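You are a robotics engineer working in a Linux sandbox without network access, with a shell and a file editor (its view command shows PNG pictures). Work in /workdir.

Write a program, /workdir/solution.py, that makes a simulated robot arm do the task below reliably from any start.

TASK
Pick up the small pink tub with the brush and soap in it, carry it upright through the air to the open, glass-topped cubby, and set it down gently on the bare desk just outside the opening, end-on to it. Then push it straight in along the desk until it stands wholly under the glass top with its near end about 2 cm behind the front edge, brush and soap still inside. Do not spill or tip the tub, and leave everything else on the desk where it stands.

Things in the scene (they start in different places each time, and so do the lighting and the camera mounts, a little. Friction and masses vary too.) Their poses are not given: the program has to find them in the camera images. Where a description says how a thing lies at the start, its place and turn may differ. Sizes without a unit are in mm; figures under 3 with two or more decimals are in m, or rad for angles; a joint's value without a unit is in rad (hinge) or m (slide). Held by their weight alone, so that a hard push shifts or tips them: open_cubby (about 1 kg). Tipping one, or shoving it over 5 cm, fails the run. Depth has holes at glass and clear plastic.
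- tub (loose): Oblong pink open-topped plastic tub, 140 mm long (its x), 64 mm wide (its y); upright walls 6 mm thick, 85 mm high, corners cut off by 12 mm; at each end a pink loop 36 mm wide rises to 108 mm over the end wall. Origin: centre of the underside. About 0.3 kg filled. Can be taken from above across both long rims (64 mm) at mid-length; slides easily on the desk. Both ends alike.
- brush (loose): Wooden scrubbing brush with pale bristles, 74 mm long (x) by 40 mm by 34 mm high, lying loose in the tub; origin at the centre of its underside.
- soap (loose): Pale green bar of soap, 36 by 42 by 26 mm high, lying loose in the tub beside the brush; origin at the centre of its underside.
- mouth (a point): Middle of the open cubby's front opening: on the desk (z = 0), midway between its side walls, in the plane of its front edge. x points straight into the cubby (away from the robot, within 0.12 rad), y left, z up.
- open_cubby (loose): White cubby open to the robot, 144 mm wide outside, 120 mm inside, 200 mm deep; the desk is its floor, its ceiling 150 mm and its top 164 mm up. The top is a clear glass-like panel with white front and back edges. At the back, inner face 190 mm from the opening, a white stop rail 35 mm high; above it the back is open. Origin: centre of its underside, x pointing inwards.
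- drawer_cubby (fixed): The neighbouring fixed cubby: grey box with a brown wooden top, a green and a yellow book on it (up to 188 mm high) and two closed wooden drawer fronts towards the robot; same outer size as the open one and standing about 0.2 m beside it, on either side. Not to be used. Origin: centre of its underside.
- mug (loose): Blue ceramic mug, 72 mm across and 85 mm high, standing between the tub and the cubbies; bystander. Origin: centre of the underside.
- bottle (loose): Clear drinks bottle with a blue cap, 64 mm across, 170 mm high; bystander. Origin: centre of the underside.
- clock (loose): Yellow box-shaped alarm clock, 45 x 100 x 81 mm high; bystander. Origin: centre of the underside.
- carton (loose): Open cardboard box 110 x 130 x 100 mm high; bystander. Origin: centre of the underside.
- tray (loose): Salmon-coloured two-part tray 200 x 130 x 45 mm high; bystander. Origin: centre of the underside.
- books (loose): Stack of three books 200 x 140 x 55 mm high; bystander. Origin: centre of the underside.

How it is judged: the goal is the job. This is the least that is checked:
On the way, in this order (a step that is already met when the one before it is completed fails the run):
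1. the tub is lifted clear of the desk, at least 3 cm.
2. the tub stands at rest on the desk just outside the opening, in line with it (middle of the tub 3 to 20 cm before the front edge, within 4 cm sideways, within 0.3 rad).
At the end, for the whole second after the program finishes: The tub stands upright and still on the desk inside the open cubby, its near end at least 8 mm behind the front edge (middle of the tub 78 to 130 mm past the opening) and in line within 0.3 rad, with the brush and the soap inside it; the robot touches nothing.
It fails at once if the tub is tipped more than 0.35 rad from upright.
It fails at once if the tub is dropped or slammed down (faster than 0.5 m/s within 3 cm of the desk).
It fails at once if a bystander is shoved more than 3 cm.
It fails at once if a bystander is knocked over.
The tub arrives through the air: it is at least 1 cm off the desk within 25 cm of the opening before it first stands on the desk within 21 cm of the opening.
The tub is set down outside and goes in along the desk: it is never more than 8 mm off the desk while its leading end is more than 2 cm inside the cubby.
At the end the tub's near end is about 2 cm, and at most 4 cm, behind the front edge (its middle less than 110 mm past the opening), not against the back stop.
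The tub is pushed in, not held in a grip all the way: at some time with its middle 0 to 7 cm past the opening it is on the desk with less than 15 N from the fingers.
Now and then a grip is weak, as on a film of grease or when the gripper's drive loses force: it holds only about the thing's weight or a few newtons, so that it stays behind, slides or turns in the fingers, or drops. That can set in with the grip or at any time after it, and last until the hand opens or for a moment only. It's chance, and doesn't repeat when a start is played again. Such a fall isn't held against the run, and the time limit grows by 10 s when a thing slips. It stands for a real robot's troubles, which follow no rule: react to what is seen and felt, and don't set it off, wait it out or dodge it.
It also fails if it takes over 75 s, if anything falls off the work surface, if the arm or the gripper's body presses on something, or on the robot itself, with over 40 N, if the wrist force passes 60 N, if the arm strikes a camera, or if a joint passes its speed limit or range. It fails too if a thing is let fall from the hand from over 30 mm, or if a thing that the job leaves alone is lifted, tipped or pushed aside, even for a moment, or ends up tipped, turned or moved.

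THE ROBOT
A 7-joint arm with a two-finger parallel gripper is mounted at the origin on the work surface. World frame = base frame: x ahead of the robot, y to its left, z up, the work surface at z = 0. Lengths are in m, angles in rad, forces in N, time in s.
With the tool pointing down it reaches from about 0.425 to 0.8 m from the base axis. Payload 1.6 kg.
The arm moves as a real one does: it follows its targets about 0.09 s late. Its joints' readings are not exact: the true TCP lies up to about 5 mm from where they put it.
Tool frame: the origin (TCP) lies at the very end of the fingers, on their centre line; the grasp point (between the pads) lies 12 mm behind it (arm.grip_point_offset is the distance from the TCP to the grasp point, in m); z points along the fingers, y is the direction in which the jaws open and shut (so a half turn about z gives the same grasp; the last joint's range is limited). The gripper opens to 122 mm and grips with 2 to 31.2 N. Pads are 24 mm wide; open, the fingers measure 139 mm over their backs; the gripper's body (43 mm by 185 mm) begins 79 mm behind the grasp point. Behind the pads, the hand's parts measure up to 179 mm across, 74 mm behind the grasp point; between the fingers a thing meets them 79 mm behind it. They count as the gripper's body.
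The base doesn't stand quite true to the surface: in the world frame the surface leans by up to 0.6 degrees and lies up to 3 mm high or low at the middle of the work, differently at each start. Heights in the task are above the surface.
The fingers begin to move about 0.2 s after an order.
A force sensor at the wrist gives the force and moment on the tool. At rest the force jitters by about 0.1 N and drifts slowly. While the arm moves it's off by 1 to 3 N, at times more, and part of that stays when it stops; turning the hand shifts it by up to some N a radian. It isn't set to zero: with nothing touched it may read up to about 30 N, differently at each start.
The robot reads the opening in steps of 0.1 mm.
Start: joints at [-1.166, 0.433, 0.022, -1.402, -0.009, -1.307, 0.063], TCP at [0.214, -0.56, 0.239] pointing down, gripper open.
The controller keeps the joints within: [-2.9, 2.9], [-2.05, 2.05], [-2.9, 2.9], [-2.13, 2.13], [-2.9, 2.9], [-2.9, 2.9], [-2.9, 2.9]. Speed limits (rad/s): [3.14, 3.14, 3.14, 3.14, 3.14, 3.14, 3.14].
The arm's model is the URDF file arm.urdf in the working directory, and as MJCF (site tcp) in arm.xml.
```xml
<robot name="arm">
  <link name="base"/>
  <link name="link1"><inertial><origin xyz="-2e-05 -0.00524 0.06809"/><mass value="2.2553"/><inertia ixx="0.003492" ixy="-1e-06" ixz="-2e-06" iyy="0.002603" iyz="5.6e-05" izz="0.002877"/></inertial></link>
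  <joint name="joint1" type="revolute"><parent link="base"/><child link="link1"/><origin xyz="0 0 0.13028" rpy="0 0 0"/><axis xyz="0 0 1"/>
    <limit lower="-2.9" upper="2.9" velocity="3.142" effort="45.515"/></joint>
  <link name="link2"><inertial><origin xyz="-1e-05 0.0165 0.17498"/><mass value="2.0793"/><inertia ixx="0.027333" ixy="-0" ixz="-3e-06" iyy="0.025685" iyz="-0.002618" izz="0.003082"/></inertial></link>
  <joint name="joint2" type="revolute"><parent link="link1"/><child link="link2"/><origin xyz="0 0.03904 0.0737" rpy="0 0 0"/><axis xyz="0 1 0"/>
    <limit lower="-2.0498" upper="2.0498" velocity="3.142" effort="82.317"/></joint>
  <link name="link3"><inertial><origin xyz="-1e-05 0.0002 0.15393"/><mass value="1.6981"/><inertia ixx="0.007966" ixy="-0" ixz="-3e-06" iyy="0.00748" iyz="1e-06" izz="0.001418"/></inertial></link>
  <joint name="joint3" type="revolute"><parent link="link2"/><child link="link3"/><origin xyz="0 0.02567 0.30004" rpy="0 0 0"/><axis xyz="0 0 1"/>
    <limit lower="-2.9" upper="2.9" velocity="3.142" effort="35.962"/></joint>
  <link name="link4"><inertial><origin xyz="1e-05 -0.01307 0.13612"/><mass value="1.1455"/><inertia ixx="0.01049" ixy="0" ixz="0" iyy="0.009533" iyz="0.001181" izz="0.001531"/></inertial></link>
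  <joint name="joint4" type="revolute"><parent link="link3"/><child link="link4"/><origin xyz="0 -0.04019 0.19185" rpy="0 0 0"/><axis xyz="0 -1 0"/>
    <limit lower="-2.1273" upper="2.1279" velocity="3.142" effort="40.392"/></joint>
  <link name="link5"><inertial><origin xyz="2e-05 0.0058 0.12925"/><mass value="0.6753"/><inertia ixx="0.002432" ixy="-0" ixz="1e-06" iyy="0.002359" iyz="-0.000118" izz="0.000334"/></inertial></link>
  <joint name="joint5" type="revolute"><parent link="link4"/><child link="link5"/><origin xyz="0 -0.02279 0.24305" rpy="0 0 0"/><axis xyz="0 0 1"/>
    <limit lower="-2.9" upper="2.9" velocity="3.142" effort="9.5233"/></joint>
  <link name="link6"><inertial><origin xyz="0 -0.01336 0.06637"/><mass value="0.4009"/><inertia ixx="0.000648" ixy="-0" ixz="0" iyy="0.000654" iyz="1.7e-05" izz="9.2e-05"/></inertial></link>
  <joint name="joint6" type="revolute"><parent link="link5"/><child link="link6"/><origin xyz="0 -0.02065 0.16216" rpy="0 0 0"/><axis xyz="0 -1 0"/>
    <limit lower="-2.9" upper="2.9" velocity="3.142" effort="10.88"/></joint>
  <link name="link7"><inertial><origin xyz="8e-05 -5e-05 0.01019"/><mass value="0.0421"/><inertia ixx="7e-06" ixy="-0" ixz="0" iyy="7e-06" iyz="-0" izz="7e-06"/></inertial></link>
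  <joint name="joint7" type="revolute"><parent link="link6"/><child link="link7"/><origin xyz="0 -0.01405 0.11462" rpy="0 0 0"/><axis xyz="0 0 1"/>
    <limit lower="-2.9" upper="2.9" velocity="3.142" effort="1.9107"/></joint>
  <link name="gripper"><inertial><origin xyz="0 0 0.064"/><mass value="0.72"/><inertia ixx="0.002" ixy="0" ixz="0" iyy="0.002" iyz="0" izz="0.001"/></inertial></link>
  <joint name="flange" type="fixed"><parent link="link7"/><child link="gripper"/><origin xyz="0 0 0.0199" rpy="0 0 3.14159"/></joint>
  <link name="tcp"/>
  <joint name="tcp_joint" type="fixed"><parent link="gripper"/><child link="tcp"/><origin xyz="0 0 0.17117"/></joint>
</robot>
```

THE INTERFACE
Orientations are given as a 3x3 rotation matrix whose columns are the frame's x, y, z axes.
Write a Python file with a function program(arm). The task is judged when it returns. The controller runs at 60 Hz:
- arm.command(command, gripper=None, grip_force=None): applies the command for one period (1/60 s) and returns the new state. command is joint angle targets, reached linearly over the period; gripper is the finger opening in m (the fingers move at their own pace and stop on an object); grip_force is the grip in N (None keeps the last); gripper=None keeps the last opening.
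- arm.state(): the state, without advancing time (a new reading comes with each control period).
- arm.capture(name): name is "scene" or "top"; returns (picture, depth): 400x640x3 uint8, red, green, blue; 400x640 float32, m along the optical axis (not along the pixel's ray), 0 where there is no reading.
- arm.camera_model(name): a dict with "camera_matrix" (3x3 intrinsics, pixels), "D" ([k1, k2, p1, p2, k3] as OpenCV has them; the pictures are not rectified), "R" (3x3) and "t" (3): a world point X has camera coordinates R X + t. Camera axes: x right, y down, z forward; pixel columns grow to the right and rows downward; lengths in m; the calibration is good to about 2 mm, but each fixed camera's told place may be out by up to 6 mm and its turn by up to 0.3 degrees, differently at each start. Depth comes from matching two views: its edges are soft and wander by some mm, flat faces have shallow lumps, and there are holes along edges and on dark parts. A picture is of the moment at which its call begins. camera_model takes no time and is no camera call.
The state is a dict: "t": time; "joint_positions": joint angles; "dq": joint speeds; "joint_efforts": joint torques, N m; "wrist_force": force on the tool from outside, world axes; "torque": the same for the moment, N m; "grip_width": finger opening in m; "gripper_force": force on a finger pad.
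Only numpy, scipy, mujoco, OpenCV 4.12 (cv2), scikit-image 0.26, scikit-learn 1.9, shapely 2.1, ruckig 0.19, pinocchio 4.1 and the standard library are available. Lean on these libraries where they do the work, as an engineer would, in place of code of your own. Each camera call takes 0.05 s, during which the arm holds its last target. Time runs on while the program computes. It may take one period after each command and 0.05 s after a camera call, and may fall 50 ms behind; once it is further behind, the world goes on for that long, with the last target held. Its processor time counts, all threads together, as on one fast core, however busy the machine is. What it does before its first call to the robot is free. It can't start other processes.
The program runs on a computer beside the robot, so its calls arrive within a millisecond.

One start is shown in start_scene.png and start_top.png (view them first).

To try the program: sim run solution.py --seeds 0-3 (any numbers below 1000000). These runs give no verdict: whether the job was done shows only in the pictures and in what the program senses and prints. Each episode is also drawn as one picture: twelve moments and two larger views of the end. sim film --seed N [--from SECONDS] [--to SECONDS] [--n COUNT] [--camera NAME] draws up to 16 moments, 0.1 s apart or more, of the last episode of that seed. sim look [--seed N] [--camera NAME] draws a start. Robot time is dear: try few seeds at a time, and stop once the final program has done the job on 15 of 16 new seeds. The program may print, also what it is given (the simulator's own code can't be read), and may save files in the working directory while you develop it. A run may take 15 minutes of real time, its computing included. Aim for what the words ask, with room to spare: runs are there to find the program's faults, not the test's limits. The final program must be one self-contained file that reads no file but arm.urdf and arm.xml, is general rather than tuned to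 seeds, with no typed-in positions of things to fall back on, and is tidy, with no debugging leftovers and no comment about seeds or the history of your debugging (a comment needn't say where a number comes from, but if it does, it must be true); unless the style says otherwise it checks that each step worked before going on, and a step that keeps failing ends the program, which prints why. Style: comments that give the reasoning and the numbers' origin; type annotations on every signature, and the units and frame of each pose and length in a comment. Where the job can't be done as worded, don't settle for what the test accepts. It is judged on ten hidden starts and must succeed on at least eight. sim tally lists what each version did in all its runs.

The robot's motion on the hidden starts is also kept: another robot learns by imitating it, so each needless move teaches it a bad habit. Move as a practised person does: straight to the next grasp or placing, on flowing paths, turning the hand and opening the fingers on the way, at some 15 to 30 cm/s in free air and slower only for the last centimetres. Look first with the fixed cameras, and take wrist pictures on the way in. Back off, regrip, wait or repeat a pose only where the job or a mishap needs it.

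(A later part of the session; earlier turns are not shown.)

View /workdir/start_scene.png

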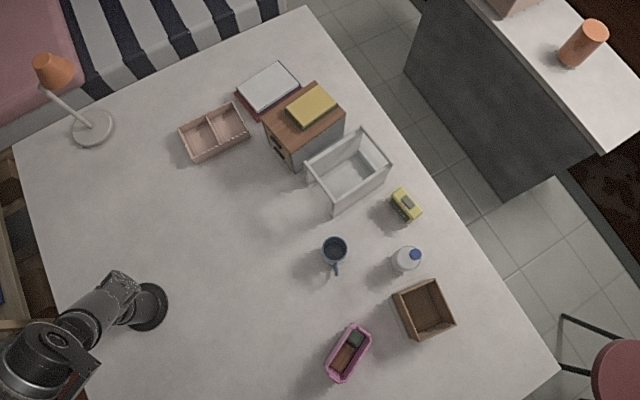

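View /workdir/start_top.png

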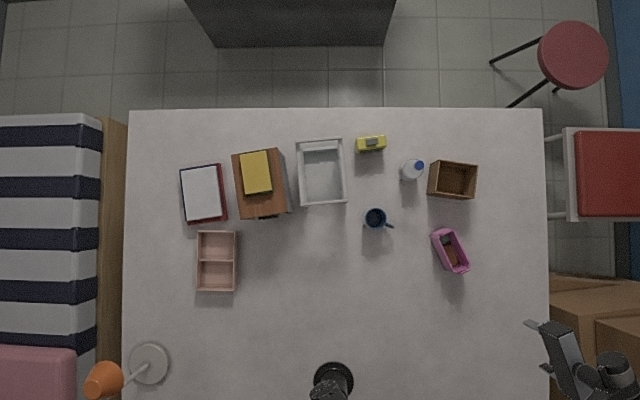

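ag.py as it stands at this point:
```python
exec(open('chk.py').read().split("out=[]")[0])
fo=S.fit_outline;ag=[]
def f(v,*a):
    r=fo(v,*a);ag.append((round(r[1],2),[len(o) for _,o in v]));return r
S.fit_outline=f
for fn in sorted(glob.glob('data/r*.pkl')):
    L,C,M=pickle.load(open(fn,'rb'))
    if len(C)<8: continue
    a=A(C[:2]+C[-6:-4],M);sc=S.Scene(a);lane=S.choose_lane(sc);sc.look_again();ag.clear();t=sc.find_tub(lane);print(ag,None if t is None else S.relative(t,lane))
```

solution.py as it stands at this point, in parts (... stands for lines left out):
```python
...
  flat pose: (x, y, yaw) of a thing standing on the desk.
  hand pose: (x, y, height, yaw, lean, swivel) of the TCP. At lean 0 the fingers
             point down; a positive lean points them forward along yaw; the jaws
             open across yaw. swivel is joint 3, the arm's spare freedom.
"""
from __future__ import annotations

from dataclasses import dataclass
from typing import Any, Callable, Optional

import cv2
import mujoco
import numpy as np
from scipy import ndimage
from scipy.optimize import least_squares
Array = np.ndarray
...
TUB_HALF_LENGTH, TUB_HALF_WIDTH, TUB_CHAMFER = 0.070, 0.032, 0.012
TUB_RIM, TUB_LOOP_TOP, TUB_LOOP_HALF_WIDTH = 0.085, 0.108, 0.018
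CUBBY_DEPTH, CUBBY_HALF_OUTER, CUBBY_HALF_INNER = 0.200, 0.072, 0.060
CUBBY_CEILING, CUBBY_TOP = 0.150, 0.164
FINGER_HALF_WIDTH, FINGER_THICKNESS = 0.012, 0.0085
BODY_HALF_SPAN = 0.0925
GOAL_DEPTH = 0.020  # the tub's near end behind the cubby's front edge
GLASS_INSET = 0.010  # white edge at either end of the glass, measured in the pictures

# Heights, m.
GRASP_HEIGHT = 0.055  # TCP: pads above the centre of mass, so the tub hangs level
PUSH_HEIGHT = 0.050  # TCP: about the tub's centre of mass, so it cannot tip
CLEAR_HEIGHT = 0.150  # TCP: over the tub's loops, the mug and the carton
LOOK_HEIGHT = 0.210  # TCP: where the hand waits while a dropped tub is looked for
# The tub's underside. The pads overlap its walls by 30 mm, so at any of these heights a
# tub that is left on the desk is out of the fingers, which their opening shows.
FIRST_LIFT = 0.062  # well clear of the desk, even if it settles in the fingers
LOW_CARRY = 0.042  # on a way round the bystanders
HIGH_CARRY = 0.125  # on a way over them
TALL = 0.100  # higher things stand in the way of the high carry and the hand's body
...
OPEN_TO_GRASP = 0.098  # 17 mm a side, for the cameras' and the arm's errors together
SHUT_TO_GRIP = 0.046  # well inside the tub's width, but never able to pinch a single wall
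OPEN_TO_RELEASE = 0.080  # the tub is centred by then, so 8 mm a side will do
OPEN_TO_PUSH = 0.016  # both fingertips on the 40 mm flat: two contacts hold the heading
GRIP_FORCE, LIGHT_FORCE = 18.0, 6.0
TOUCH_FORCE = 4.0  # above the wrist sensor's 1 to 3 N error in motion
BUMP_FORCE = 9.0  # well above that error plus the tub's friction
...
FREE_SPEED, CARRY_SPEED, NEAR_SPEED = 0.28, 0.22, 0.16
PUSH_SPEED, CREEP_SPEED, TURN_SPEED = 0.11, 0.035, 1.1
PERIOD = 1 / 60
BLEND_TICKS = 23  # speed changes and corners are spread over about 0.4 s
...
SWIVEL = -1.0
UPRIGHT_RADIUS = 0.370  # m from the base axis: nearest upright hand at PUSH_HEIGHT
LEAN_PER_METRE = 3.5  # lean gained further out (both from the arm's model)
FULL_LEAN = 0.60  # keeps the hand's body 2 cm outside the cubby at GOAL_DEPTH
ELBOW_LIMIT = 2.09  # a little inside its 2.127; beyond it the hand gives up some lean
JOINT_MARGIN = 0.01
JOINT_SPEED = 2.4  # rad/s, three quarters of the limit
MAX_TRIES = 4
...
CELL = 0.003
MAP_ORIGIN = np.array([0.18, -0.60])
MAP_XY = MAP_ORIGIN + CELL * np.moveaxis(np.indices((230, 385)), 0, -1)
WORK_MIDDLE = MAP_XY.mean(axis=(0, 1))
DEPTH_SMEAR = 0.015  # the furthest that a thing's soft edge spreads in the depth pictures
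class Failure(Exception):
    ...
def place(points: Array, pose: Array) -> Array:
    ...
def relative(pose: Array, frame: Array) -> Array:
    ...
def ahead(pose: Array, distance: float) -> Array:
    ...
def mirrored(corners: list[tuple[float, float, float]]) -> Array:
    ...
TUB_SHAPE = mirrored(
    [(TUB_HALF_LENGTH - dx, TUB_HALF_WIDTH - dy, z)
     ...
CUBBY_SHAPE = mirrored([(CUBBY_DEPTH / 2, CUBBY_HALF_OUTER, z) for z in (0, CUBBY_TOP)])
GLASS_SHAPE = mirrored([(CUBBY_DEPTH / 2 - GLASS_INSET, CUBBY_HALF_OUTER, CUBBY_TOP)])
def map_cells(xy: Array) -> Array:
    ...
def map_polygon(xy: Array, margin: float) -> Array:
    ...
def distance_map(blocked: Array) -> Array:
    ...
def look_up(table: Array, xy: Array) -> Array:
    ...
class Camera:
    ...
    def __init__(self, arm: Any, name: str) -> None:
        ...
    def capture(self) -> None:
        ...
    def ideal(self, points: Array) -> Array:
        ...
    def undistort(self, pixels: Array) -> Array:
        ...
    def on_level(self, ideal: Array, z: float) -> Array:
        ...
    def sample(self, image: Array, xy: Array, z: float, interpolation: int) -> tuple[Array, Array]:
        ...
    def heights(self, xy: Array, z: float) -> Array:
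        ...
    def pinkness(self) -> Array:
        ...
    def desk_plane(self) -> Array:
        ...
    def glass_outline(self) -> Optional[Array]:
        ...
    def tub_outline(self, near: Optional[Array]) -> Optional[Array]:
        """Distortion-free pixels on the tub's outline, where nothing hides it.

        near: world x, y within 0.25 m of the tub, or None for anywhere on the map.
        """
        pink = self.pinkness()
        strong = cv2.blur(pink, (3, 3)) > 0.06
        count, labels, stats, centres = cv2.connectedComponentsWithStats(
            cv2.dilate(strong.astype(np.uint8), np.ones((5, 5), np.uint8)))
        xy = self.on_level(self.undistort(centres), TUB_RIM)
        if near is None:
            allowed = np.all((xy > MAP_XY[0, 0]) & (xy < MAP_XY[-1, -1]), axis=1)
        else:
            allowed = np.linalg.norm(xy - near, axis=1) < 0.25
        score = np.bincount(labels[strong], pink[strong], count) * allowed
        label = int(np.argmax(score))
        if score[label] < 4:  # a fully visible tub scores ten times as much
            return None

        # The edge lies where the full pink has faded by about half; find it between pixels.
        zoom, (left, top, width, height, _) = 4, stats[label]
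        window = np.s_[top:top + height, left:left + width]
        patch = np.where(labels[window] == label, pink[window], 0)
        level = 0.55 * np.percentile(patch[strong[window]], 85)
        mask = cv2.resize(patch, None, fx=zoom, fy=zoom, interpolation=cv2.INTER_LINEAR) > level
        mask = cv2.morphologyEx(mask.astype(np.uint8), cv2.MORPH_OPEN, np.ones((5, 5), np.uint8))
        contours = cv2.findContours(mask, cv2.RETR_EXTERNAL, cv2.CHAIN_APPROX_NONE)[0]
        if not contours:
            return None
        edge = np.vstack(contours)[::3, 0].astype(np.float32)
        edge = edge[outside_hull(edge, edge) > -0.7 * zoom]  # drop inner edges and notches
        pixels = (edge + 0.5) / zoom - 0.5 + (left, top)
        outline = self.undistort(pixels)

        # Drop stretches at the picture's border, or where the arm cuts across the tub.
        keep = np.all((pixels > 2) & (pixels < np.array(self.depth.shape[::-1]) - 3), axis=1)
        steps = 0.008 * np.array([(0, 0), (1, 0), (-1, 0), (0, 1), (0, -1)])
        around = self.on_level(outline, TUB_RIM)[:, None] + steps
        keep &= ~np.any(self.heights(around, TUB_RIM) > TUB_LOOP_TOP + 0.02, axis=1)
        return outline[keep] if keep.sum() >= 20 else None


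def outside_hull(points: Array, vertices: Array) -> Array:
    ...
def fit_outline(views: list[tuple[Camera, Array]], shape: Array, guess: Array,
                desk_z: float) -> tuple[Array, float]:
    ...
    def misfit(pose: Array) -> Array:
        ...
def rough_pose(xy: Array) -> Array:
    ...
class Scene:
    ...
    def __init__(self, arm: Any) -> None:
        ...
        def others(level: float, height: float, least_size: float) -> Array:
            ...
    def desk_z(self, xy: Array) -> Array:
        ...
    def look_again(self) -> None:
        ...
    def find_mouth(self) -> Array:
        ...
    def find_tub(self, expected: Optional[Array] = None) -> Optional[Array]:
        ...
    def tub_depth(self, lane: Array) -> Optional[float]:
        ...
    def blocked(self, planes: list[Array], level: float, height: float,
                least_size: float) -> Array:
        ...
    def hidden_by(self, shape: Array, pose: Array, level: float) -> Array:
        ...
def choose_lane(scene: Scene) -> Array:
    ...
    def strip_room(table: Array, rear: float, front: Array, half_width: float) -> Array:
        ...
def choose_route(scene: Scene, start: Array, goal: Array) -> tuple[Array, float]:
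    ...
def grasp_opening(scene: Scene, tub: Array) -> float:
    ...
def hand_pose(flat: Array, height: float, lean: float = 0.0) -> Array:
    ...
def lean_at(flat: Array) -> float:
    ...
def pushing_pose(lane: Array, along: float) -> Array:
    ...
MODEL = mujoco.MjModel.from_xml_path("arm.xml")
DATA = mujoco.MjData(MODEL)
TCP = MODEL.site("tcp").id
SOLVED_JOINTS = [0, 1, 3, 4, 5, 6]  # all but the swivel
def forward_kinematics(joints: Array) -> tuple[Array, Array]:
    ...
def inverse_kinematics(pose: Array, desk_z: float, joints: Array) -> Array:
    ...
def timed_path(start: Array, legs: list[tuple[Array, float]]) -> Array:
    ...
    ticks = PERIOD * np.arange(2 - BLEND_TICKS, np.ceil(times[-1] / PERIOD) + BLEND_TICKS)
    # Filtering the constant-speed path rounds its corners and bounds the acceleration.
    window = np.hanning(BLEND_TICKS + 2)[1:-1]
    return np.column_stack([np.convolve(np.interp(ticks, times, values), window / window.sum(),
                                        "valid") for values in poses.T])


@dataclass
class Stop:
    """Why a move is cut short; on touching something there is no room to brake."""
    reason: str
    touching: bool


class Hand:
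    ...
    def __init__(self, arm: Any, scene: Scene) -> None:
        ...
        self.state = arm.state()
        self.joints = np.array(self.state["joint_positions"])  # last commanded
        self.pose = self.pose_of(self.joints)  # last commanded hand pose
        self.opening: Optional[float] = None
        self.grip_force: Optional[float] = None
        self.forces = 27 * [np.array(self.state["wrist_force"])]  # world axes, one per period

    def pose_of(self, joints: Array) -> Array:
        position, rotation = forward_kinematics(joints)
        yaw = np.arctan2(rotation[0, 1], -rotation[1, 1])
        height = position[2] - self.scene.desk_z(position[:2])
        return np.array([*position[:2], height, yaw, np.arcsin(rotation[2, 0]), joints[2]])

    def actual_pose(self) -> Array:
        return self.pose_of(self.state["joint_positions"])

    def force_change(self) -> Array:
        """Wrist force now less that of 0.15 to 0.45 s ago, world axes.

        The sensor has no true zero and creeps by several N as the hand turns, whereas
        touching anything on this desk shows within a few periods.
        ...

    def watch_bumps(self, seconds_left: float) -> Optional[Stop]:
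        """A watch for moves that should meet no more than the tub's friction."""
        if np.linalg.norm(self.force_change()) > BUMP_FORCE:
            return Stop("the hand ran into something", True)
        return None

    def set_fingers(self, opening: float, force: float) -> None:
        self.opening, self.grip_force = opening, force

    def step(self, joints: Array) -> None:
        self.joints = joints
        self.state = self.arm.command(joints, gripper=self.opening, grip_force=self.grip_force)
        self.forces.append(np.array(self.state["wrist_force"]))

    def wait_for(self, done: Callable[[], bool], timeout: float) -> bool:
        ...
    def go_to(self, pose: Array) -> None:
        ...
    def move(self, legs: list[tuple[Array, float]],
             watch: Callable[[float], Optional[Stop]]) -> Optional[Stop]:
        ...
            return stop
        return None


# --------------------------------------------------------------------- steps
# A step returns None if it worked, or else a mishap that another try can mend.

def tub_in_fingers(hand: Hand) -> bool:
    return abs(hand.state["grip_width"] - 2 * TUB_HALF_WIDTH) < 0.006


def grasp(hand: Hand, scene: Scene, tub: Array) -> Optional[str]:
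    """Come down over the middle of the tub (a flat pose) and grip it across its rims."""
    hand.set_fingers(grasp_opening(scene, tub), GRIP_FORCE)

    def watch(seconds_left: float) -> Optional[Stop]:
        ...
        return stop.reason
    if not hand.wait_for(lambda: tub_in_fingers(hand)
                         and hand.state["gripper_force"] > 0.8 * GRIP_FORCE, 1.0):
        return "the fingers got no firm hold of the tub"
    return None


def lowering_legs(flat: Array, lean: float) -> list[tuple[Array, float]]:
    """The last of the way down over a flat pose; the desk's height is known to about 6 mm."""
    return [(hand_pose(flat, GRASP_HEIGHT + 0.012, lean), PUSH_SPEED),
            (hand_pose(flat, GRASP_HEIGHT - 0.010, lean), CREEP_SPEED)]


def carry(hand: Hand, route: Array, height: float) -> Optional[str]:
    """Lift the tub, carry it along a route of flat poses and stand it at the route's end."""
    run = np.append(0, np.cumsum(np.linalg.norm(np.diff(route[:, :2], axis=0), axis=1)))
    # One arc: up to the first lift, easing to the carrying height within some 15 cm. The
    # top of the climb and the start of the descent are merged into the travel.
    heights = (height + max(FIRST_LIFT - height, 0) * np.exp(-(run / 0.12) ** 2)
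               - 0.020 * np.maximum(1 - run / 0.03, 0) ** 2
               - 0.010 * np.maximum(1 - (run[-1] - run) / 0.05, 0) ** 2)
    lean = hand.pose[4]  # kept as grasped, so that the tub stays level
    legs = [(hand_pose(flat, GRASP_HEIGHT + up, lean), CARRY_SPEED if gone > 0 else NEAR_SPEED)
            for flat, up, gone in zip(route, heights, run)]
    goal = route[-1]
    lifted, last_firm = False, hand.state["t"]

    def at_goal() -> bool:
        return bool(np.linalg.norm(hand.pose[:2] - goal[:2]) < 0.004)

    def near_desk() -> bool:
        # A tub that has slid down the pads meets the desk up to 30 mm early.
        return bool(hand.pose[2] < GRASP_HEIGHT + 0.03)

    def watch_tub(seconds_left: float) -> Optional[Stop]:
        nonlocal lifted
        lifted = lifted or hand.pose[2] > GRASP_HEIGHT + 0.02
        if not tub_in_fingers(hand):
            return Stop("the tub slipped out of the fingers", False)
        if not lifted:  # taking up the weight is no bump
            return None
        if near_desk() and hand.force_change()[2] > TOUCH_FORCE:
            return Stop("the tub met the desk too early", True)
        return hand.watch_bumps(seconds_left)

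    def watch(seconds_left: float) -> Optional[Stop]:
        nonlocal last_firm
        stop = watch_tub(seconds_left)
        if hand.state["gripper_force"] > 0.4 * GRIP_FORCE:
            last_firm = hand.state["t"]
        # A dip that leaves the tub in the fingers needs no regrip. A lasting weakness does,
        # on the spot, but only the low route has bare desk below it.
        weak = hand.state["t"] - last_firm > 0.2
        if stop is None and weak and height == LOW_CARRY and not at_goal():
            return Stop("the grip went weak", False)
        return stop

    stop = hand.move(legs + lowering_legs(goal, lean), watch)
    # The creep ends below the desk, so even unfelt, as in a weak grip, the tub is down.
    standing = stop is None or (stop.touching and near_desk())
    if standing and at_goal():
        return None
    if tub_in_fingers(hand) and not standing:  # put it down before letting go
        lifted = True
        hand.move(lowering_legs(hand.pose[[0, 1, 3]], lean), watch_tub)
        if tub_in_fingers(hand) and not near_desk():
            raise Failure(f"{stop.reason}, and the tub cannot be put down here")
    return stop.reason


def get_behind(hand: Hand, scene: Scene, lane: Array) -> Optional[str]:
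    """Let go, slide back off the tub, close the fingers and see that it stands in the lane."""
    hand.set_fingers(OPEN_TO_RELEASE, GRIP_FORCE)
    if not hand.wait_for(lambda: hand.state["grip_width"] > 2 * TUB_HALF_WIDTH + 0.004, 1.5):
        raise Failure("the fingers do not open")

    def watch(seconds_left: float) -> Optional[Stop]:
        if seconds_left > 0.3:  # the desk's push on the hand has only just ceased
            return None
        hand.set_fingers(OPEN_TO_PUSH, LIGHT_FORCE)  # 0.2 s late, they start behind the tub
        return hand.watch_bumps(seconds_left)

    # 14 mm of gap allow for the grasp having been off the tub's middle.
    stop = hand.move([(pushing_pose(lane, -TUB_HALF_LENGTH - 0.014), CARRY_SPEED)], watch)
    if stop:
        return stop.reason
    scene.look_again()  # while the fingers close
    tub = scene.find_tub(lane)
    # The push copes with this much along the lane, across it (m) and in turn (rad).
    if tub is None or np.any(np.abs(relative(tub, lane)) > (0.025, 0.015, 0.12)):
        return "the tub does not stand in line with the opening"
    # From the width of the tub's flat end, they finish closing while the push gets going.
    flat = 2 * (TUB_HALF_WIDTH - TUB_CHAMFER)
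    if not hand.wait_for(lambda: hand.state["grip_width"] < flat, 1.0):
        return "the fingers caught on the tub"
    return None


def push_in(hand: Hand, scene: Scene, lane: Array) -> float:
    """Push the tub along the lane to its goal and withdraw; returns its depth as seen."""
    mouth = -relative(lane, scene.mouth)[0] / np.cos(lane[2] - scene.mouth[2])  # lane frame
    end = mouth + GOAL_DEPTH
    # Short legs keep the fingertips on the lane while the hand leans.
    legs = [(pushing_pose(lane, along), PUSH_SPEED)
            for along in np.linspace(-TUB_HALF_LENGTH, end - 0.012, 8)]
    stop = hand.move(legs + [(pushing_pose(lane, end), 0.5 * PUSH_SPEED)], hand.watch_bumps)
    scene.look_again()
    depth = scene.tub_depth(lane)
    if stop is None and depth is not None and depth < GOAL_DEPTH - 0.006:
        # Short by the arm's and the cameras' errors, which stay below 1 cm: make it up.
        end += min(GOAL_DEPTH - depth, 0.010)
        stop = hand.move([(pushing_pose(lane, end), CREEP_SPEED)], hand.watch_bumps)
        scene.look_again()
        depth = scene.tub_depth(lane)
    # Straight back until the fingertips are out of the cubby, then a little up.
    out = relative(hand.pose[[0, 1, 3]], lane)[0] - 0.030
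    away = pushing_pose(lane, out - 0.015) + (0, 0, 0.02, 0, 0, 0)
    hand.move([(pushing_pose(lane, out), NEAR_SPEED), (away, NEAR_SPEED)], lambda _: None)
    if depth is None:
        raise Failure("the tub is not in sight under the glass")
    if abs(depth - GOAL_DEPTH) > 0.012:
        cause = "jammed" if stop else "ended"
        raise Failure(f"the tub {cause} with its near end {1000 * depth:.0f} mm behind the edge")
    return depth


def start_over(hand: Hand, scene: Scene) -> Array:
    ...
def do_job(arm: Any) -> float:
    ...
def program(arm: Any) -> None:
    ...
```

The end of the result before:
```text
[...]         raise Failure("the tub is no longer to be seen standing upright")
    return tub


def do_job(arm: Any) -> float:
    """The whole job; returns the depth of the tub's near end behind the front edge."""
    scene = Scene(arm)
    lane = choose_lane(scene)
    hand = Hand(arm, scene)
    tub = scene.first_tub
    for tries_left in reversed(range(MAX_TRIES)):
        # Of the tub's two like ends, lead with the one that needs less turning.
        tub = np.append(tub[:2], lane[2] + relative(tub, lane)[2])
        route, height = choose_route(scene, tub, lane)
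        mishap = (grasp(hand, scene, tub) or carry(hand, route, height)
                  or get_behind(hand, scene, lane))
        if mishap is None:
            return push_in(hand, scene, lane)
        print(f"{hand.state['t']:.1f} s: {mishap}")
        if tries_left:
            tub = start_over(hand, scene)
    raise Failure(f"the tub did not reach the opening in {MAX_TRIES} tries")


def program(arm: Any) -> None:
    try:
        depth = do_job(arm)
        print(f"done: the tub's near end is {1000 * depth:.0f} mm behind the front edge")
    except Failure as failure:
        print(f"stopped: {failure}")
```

```bash
cd /workdir; python - <<'E'
s=open('solution.py').read()
def rep(a,b):
    global s
    assert s.count(a)==1,(a,s.count(a));s=s.replace(a,b)
a=s.index("def lowering_legs");b=s.index("def carry(")
s=s[:a]+'''def lowering_legs(start: Array) -> list[tuple[Array, float]]:
    """Straight down from a hand pose, creeping through the centimetre either side of
    the height at which the tub should meet the desk."""
    slow_from, bottom = start.copy(), start.copy()
    slow_from[2], bottom[2] = min(start[2], GRASP_HEIGHT + 0.012), GRASP_HEIGHT - 0.010
    return [(slow_from, PUSH_SPEED), (bottom, CREEP_SPEED)]


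'''+s[b:]
a=s.index("    def near_desk()");b=s.index("    def watch_tub(")
s=s[:a]+s[b:]
rep('''        if near_desk() and hand.force_change()[2] > TOUCH_FORCE:''','''        # A tub that has slid down the pads meets the desk early, by up to their overlap.
        if hand.pose[2] < TUB_RIM and hand.force_change()[2] > TOUCH_FORCE:''')
a=s.index("    stop = hand.move(legs + lowering_legs(goal");b=s.index("def get_behind")
s=s[:a]+'''    stop = hand.move(legs + lowering_legs(legs[-1][0]), watch)
    # The creep ends below the desk, so even unfelt, as in a weak grip, the tub is down.
    standing = stop is None or (stop.touching and hand.pose[2] < GRASP_HEIGHT + 0.008)
    if tub_in_fingers(hand) and not standing:  # make sure of the desk before letting go
        lifted = True
        hand.move(lowering_legs(hand.pose), watch_tub)
        if tub_in_fingers(hand) and hand.pose[2] > TUB_RIM + 0.008:
            raise Failure(f"{stop.reason}, and the tub cannot be put down here")
    return None if tub_in_fingers(hand) and at_goal() else stop.reason


'''+s[b:]
rep("if score[label] < 4:  # a fully visible tub scores ten times as much","if score[label] < 15:  # measured: 35 or more for a whole tub, about 10 for anything else")
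rep("from dataclasses import dataclass\nfrom typing import Any, Callable, Optional","from typing import Any, Callable, NamedTuple, Optional")
rep("@dataclass\nclass Stop:","class Stop(NamedTuple):")
rep("# TCP: pads above the centre of mass, so the tub hangs level","# TCP: pads on the upper walls, so the tub hangs level below them")
rep("# TCP: about the tub's centre of mass, so it cannot tip","# TCP: low against the tub's length, so it slides and does not tip")
rep("about 10 for anything else","up to 11 for anything else")
rep('''        if seconds_left > 0.3:  # the desk's push on the hand has only just ceased
            return None
''','''        if seconds_left > 0.3:  # still astride the tub, and the release has upset the force
            return None
''')
rep("by the arm's and the cameras' errors, which stay below 1 cm: make it up.","by the arm's and the cameras' errors: make up to 1 cm of it good.")
rep('''    def pose_of(self, joints: Array) -> Array:
''','''    def pose_of(self, joints: Array) -> Array:
        """Hand pose at given joint angles."""
''')
rep('''    def actual_pose(self) -> Array:
''','''    def actual_pose(self) -> Array:
        """Hand pose by the joints' latest readings."""
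''')
rep('''    def set_fingers(self, opening: float, force: float) -> None:
''','''    def set_fingers(self, opening: float, force: float) -> None:
        """Opening, m, and grip, N, to be sent with the coming commands."""
''')
rep('''def tub_in_fingers(hand: Hand) -> bool:
''','''def tub_in_fingers(hand: Hand) -> bool:
    """Whether the fingers stand at the tub's width, to within 6 mm."""
''')
rep("# The push copes with this much along the lane, across it (m) and in turn (rad).","# Allowed error along the lane and across it (m), and in turn (rad).")
rep("# Heights, m.","# Heights above the desk, m.")
open('solution.py','w').write(s)
import pickle,glob,numpy as np,solution as S
for fn in sorted(glob.glob('data/r*.pkl')):
    L,C,M=pickle.load(open(fn,'rb'));F=np.array([l[2]['wrist_force'] for l in L]);gf=np.array([l[2]['gripper_force'] for l in L]);g=np.array([l[1] for l in L]);z=np.array([S.forward_kinematics(l[2]['joint_positions'])[0][2] for l in L])
    D=np.array([F[i-1:i+1].mean(0)-F[i-26:i-8].mean(0) for i in range(26,len(F))]);N=np.linalg.norm(D,axis=1)
    m=lambda a,k:round(float(a[k[26:]].max()),1) if k[26:].any() else None
    print('carry z',m(D[:,2],(gf>10)&(z>.07)),'carry',m(N,(gf>10)&(z>.07)),'approach',m(N,g>.09),'push',m(N,(g>.01)&(g<.02)),end=' | ')
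E
echo; sed -n 290,560p solution.py; python -m pyflakes solution.py; awk 'length>100' solution.py
```

```text
carry z 2.2 carry 4.7 approach 3.0 push 4.9 | carry z 2.5 carry 3.8 approach 5.0 push 2.7 | carry z 2.6 carry 5.0 approach 4.1 push 3.7 | carry z 1.9 carry 5.2 approach 4.0 push 2.8 | carry z 2.5 carry 3.6 approach 3.6 push 4.7 | carry z 3.6 carry 3.9 approach 4.2 push 3.7 | carry z 1.9 carry 5.1 approach 3.7 push 3.3 | carry z 3.8 carry 3.8 approach 4.4 push 3.3 | carry z 1.7 carry 4.7 approach 3.6 push 2.8 | carry z 3.1 carry 5.3 approach 4.1 push 2.7 | carry z 2.4 carry 4.5 approach 4.6 push 2.4 | carry z 1.7 carry 4.5 approach 4.5 push None | carry z 2.5 carry 5.6 approach 4.4 push 5.7 | carry z 1.6 carry 5.3 approach 3.4 push 4.1 | carry z 2.0 carry 4.4 approach 4.3 push 2.7 | carry z 2.4 carry 4.8 approach 4.4 push 2.6 | carry z 2.9 carry 4.7 approach 4.1 push 3.9 | carry z 2.4 carry 5.2 approach 3.1 push 4.1 | carry z 2.4 carry 5.9 approach 4.0 push None | carry z 1.9 carry 4.2 approach 4.1 push 3.5 | carry z 2.4 carry 3.9 approach 3.5 push 3.8 | carry z 2.4 carry 5.9 approach 4.0 push 3.0 | carry z 2.4 carry 5.9 approach 4.0 push 3.4 | 
    """Flat pose at which a shape fills the outlines, and the share of points that agree."""
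    def misfit(pose: Array) -> Array:
        vertices = np.column_stack([place(shape, pose), shape[:, 2] + desk_z])
        return np.concatenate([outside_hull(outline, camera.ideal(vertices))
                               for camera, outline in views])

    fit = least_squares(misfit, guess, loss="soft_l1", f_scale=0.5, x_scale=(1, 1, 15),
                        ftol=1e-3, max_nfev=20)
    return fit.x, float(np.mean(np.abs(fit.fun) < 2))  # 2 pixels are about 6 mm


def rough_pose(xy: Array) -> Array:
    """Flat pose of the smallest rectangle round world points, x along its long side."""
    centre, (first, second), degrees = cv2.minAreaRect(xy.astype(np.float32))
    yaw = np.radians(degrees) + (np.pi / 2 if second > first else 0)
    return np.array([*centre, (yaw + np.pi / 2) % np.pi - np.pi / 2])


class Scene:
    """What the fixed cameras tell: desk, cubby, tub and the room left between things."""

    def __init__(self, arm: Any) -> None:
        self.cameras = [Camera(arm, name) for name in ("top", "scene")]
        planes = [camera.desk_plane() for camera in self.cameras]
        # The depth's offset (up to 12 mm) exceeds the desk's own (3 mm): use only the slope.
        self.slope = np.mean(planes, axis=0)[:2]
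        self.mouth = self.find_mouth()  # flat pose, x into the cubby
        self.first_tub = self.find_tub()  # flat pose
        if self.first_tub is None:
            raise Failure("no upright tub is in sight")
        middle = ahead(self.mouth, CUBBY_DEPTH / 2)
        cubby = map_polygon(place(CUBBY_SHAPE, middle), 0.0)

        def others(level: float, height: float, least_size: float) -> Array:
            return (self.blocked(planes, level, height, least_size)
                    & ~self.hidden_by(TUB_SHAPE, self.first_tub, level)
                    & ~self.hidden_by(CUBBY_SHAPE, middle, level))

        # Depth holes on a mug's rim would pass for thin tall things; real ones are broad.
        on_desk, tall = others(0.0, 0.012, 0.009), others(TALL, TALL, 0.027)
        # Distance maps, m. The lane runs into the cubby, so its maps leave the cubby out.
        self.lane_room, self.lane_headroom = distance_map(on_desk), distance_map(tall)
        self.room, self.headroom = distance_map(on_desk | cubby), distance_map(tall | cubby)

    def desk_z(self, xy: Array) -> Array:
        """World z of the desk at world x, y."""
        return (xy - WORK_MIDDLE) @ self.slope

    def look_again(self) -> None:
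        for camera in self.cameras:
            camera.capture()

    def find_mouth(self) -> Array:
        """Flat pose of the cubby's mouth. Also shifts the cameras to agree on it."""
        found = []
        for camera in self.cameras:
            outline = camera.glass_outline()
            if outline is None:
                continue
            guess = rough_pose(camera.on_level(outline, CUBBY_TOP))
            # The glass's side face shows below its top, between the white edges.
            shape = np.vstack([GLASS_SHAPE, GLASS_SHAPE * (1, 1, CUBBY_CEILING / CUBBY_TOP)])
            pose, _ = fit_outline([(camera, outline)], shape, guess, self.desk_z(guess[:2]))
            found.append((camera, pose))
        if not found:
            raise Failure("the cubby's glass top is not in sight")
        # The cameras' errors are independent, so their mean is the best guess. Once they
        # agree, all that is measured from the cubby is free of those errors.
        middle = np.mean([pose for _, pose in found], axis=0)
        for camera, pose in found:
            camera.position[:2] += middle[:2] - pose[:2]
        return ahead(middle, -CUBBY_DEPTH / 2)

    def find_tub(self, expected: Optional[Array] = None) -> Optional[Array]:
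        """Flat pose of the tub, near a flat pose if given; None unless it is seen upright."""
        near = None if expected is None else expected[:2]
        views = [(camera, outline) for camera in self.cameras
                 if (outline := camera.tub_outline(near)) is not None]
        if sum(len(outline) for _, outline in views) < 100:  # one full outline has about 170
            return None
        guesses = [rough_pose(camera.on_level(outline, 0.7 * TUB_RIM)) for camera, outline in views]
        if expected is not None:
            guesses.insert(0, expected)
        for guess in guesses:
            pose, agreement = fit_outline(views, TUB_SHAPE, guess, self.desk_z(guess[:2]))
            if agreement > 0.75:
                return pose
        return None

    def tub_depth(self, lane: Array) -> Optional[float]:
        """How far the near end of the tub, pushed along a lane, is behind the front edge."""
        # The hand hides the near end and the walls hide the sides, but the far loop shows
        # through the glass, and from both cameras its top is the furthest pink.
        mouth = -relative(lane, self.mouth)[0]
        along = np.arange(TUB_HALF_LENGTH - 0.03, mouth + CUBBY_DEPTH - 0.005, 0.001)
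        strip = np.dstack(np.meshgrid(along, np.linspace(-0.014, 0.014, 9), indexing="ij"))
        level = TUB_LOOP_TOP + self.desk_z(self.mouth[:2])
        far_ends = []
        for camera in self.cameras:
            pink, _ = camera.sample(camera.pinkness(), place(strip, lane), level, cv2.INTER_LINEAR)
            profile = pink.mean(axis=1)
            hits = np.flatnonzero(profile > 0.035)  # the loop reads 0.06 to 0.14 through glass
            if hits.size:
                peak = profile[max(hits[-1] - 15, 0):].max()
                far_ends.append(along[profile > 0.6 * peak][-1])
        if not far_ends:
            return None
        # Whatever hides the loop from a camera makes its reading too short.
        far_end = np.mean([end for end in far_ends if end > max(far_ends) - 0.012])
        return float(relative(ahead(lane, far_end - 2 * TUB_HALF_LENGTH), self.mouth)[0])

    def blocked(self, planes: list[Array], level: float, height: float,
                least_size: float) -> Array:
        """Map cells at a level above the desk through which no camera sees below height."""
        blocked = np.ones(MAP_XY.shape[:2], np.uint8)
        for camera, plane in zip(self.cameras, planes):
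            desk = (MAP_XY - WORK_MIDDLE) @ plane[:2] + plane[2]
            free = camera.heights(MAP_XY, level) - desk < height
            # The floor of a mug or a tray reads as desk: fill whatever a rim encloses.
            rims = cv2.morphologyEx((~free).astype(np.uint8), cv2.MORPH_CLOSE,
                                    np.ones((3, 3), np.uint8))
            blocked &= ndimage.binary_fill_holes(rims)
        size = round(least_size / CELL)
        return cv2.morphologyEx(blocked, cv2.MORPH_OPEN, np.ones((size, size), np.uint8)) > 0

    def hidden_by(self, shape: Array, pose: Array, level: float) -> Array:
        """Map cells at a level that a shape at a flat pose hides from every camera."""
        vertices = np.column_stack([place(shape, pose), np.maximum(shape[:, 2], level)])
        return np.all([map_polygon(camera.on_level(camera.ideal(vertices), level), DEPTH_SMEAR)
                       for camera in self.cameras], axis=0)


# ------------------------------------------------------------------ planning

def choose_lane(scene: Scene) -> Array:
    """Flat pose at which to set the tub down; it is pushed on along that pose's x axis.

    The middle of the opening is preferred, but a bystander may reach into that lane. The
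    cubby is 56 mm wider than the tub, which lets the lane shift and turn a little.
    """
    side, turn, back = (grid.ravel() for grid in np.meshgrid(
        np.linspace(-0.018, 0.018, 13),  # across the opening, m
        np.linspace(-0.12, 0.12, 9),  # from the cubby's axis, rad
        TUB_HALF_LENGTH + np.array([0.015, 0.030, 0.045, 0.060])))  # tub's middle to opening, m
    start = np.column_stack([-back * np.cos(turn), side - back * np.sin(turn)])  # mouth's frame
    lanes = np.column_stack([place(start, scene.mouth), scene.mouth[2] + turn])

    def strip_room(table: Array, rear: float, front: Array, half_width: float) -> Array:
        """Least room along both edges of a strip of each lane (rear, front: lane frame)."""
        along = rear + np.outer(front - rear, np.linspace(0, 1, 14))
        return np.min([look_up(table, place(np.dstack([along, np.full_like(along, y)]),
                                            lanes[:, None])).min(axis=1)
                       for y in (-half_width, half_width)], axis=0)

    behind = -TUB_HALF_LENGTH - 0.035  # the fingers' rear edge once they are off the tub
    far_side = side + np.tan(turn) * (GOAL_DEPTH + 2 * TUB_HALF_LENGTH - TUB_CHAMFER)
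    rooms = np.array([
        CUBBY_HALF_INNER - TUB_HALF_WIDTH - np.maximum(np.abs(side), np.abs(far_side)),
        strip_room(scene.lane_room, -TUB_HALF_LENGTH, back, TUB_HALF_WIDTH),
        strip_room(scene.lane_room, behind, np.full_like(back, FINGER_HALF_WIDTH),
                   OPEN_TO_RELEASE / 2 + FINGER_THICKNESS),
        strip_room(scene.lane_headroom, behind, back - 0.015, BODY_HALF_SPAN)])
    # Room is wanted up to 2 cm; the small terms settle ties for the plain lane.
    cost = np.sum(np.maximum(0.02 - rooms, 0) ** 2, axis=0)
    cost += 0.03 * (side ** 2 + (0.1 * turn) ** 2) + 0.03 * (back - back.min()) ** 2
    cost[np.abs(start[:, 1]) > 0.032] = np.inf  # the tub must stand in front of the opening
    nearest = np.linalg.norm(place(np.array([behind, 0.0]), lanes), axis=1)
    cost[nearest < UPRIGHT_RADIUS - 0.06] = np.inf  # further in the hand would lean too far back
    best = int(np.argmin(cost))
    if np.isinf(cost[best]) or rooms[:, best].min() <= 0:
        raise Failure("there is no free lane into the cubby")
    return lanes[best]


def choose_route(scene: Scene, start: Array, goal: Array) -> tuple[Array, float]:
    """Flat poses (n, 3) of the tub from start to goal, and the height to carry it at.

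    The shortest clear cubic Bezier curve is taken. Going round the mug is about as short
    as climbing over it and keeps a filled tub near the desk, so that is tried first.
    """
    chord = goal[:2] - start[:2]
    middle = (goal[:2] + start[:2]) / 2
    inward = -middle / np.linalg.norm(middle)
    share, bow = (grid.reshape(-1, 1) for grid in np.meshgrid(
        (-0.1, 0.1, 0.3, 0.5), np.linspace(0, 0.28, 8)))
    first = np.repeat(start[:2] + share * chord + bow * inward, len(share), axis=0)[:, None]
    second = np.tile(goal[:2] - share * chord + bow * inward, (len(share), 1))[:, None]
    s = np.linspace(0, 1, 33)[:, None]
    xy = ((1 - s) ** 3 * start[:2] + 3 * s * (1 - s) ** 2 * first
          + 3 * s ** 2 * (1 - s) * second + s ** 3 * goal[:2])
    run = np.cumsum(np.linalg.norm(np.diff(xy, axis=1, prepend=xy[:, :1]), axis=2), axis=1)
    length = run[:, -1:]
    yaw = start[2] + (goal[2] - start[2]) * run / np.maximum(length, 1e-6)
    routes = np.dstack([xy, yaw])
    # At carrying height the upright hand reaches 35 mm nearer to the base.
    reachable = np.linalg.norm(xy, axis=2).min(axis=1) > UPRIGHT_RADIUS - 0.035

    for table, height in ((scene.room, LOW_CARRY), (scene.headroom, HIGH_CARRY)):
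        # Three discs of 39 mm radius cover the tub and the fingers on it.
        room = np.min([look_up(table, place(np.array([x, 0.0]), routes))
                       for x in (-0.038, 0.0, 0.038)], axis=0) - 0.039
        # Ask for 2 cm, but less near an end at which there is less.
        needed = np.minimum(0.02, np.minimum(room[:, :1] + 0.15 * run,
                                             room[:, -1:] + 0.15 * (length - run)) - CELL - 0.001)
        clear = reachable & np.all(room >= needed, axis=1)
        if clear.any():
            return routes[np.argmin(np.where(clear, length[:, 0], np.inf))], height
    raise Failure("there is no clear way to carry the tub")


def grasp_opening(scene: Scene, tub: Array) -> float:
    """Finger opening, m, for a tub's flat pose: mid-gap if a bystander stands close by."""
    walls = mirrored([(FINGER_HALF_WIDTH, TUB_HALF_WIDTH, 0.0)])  # where the pads will lie
    gap = look_up(scene.room, place(walls, tub)).min()
    return float(np.clip(2 * TUB_HALF_WIDTH + gap - FINGER_THICKNESS,
                         OPEN_TO_RELEASE, OPEN_TO_GRASP))


def hand_pose(flat: Array, height: float, lean: float = 0.0) -> Array:
    """Hand pose with the TCP over a flat pose."""
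    return np.array([flat[0], flat[1], height, flat[2], lean, SWIVEL])


def lean_at(flat: Array) -> float:
    """As much forward lean as the elbow allows low over a flat pose, up to FULL_LEAN."""
    return min(FULL_LEAN, LEAN_PER_METRE * (float(np.hypot(flat[0], flat[1])) - UPRIGHT_RADIUS))


def pushing_pose(lane: Array, along: float) -> Array:
    """Hand pose that puts the fingers' leading edge at x = along in the lane's frame."""
    lean = lean_at(ahead(lane, along - FINGER_HALF_WIDTH))
    # Leaning forward the tips' corners lead; leaning back the fingers meet the loop first.
    lead = FINGER_HALF_WIDTH * np.cos(lean) + (TUB_LOOP_TOP - PUSH_HEIGHT) * max(0.0, -lean)
    return hand_pose(ahead(lane, along - lead), PUSH_HEIGHT, lean)


# -------------------------------------------------------------------- motion

MODEL = mujoco.MjModel.from_xml_path("arm.xml")
DATA = mujoco.MjData(MODEL)
TCP = MODEL.site("tcp").id
SOLVED_JOINTS = [0, 1, 3, 4, 5, 6]  # all but the swivel


def forward_kinematics(joints: Array) -> tuple[Array, Array]:
    """World position and orientation of the TCP."""
    DATA.qpos[:] = joints
    mujoco.mj_kinematics(MODEL, DATA)
    return DATA.site_xpos[TCP].copy(), DATA.site_xmat[TCP].reshape(3, 3).copy()


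def inverse_kinematics(pose: Array, desk_z: float, joints: Array) -> Array:
    """Joint angles for a hand pose, by Newton's method from those of a pose close by."""
    x, y, height, yaw, lean, swivel = pose
    cy, sy, cl, sl = np.cos(yaw), np.sin(yaw), np.cos(lean), np.sin(lean)
    wanted = np.array([[cy * cl, sy, cy * sl], [sy * cl, -cy, sy * sl], [sl, 0, -cl]])
    joints = joints.copy()
    joints[2] = swivel
    jacobian = np.zeros((6, 7))
    for _ in range(8):
        position, rotation = forward_kinematics(joints)
        turn = wanted @ rotation.T
        error = np.array([x - position[0], y - position[1], height + desk_z - position[2],
                          (turn[2, 1] - turn[1, 2]) / 2, (turn[0, 2] - turn[2, 0]) / 2,
                          (turn[1, 0] - turn[0, 1]) / 2])
        if error @ error < 1e-10:
            return joints
        mujoco.mj_comPos(MODEL, DATA)
        mujoco.mj_jacSite(MODEL, DATA, jacobian[:3], jacobian[3:], TCP)
        joints[SOLVED_JOINTS] += np.linalg.solve(jacobian[:, SOLVED_JOINTS], error)
    raise Failure("the path leaves the arm's reach")
```

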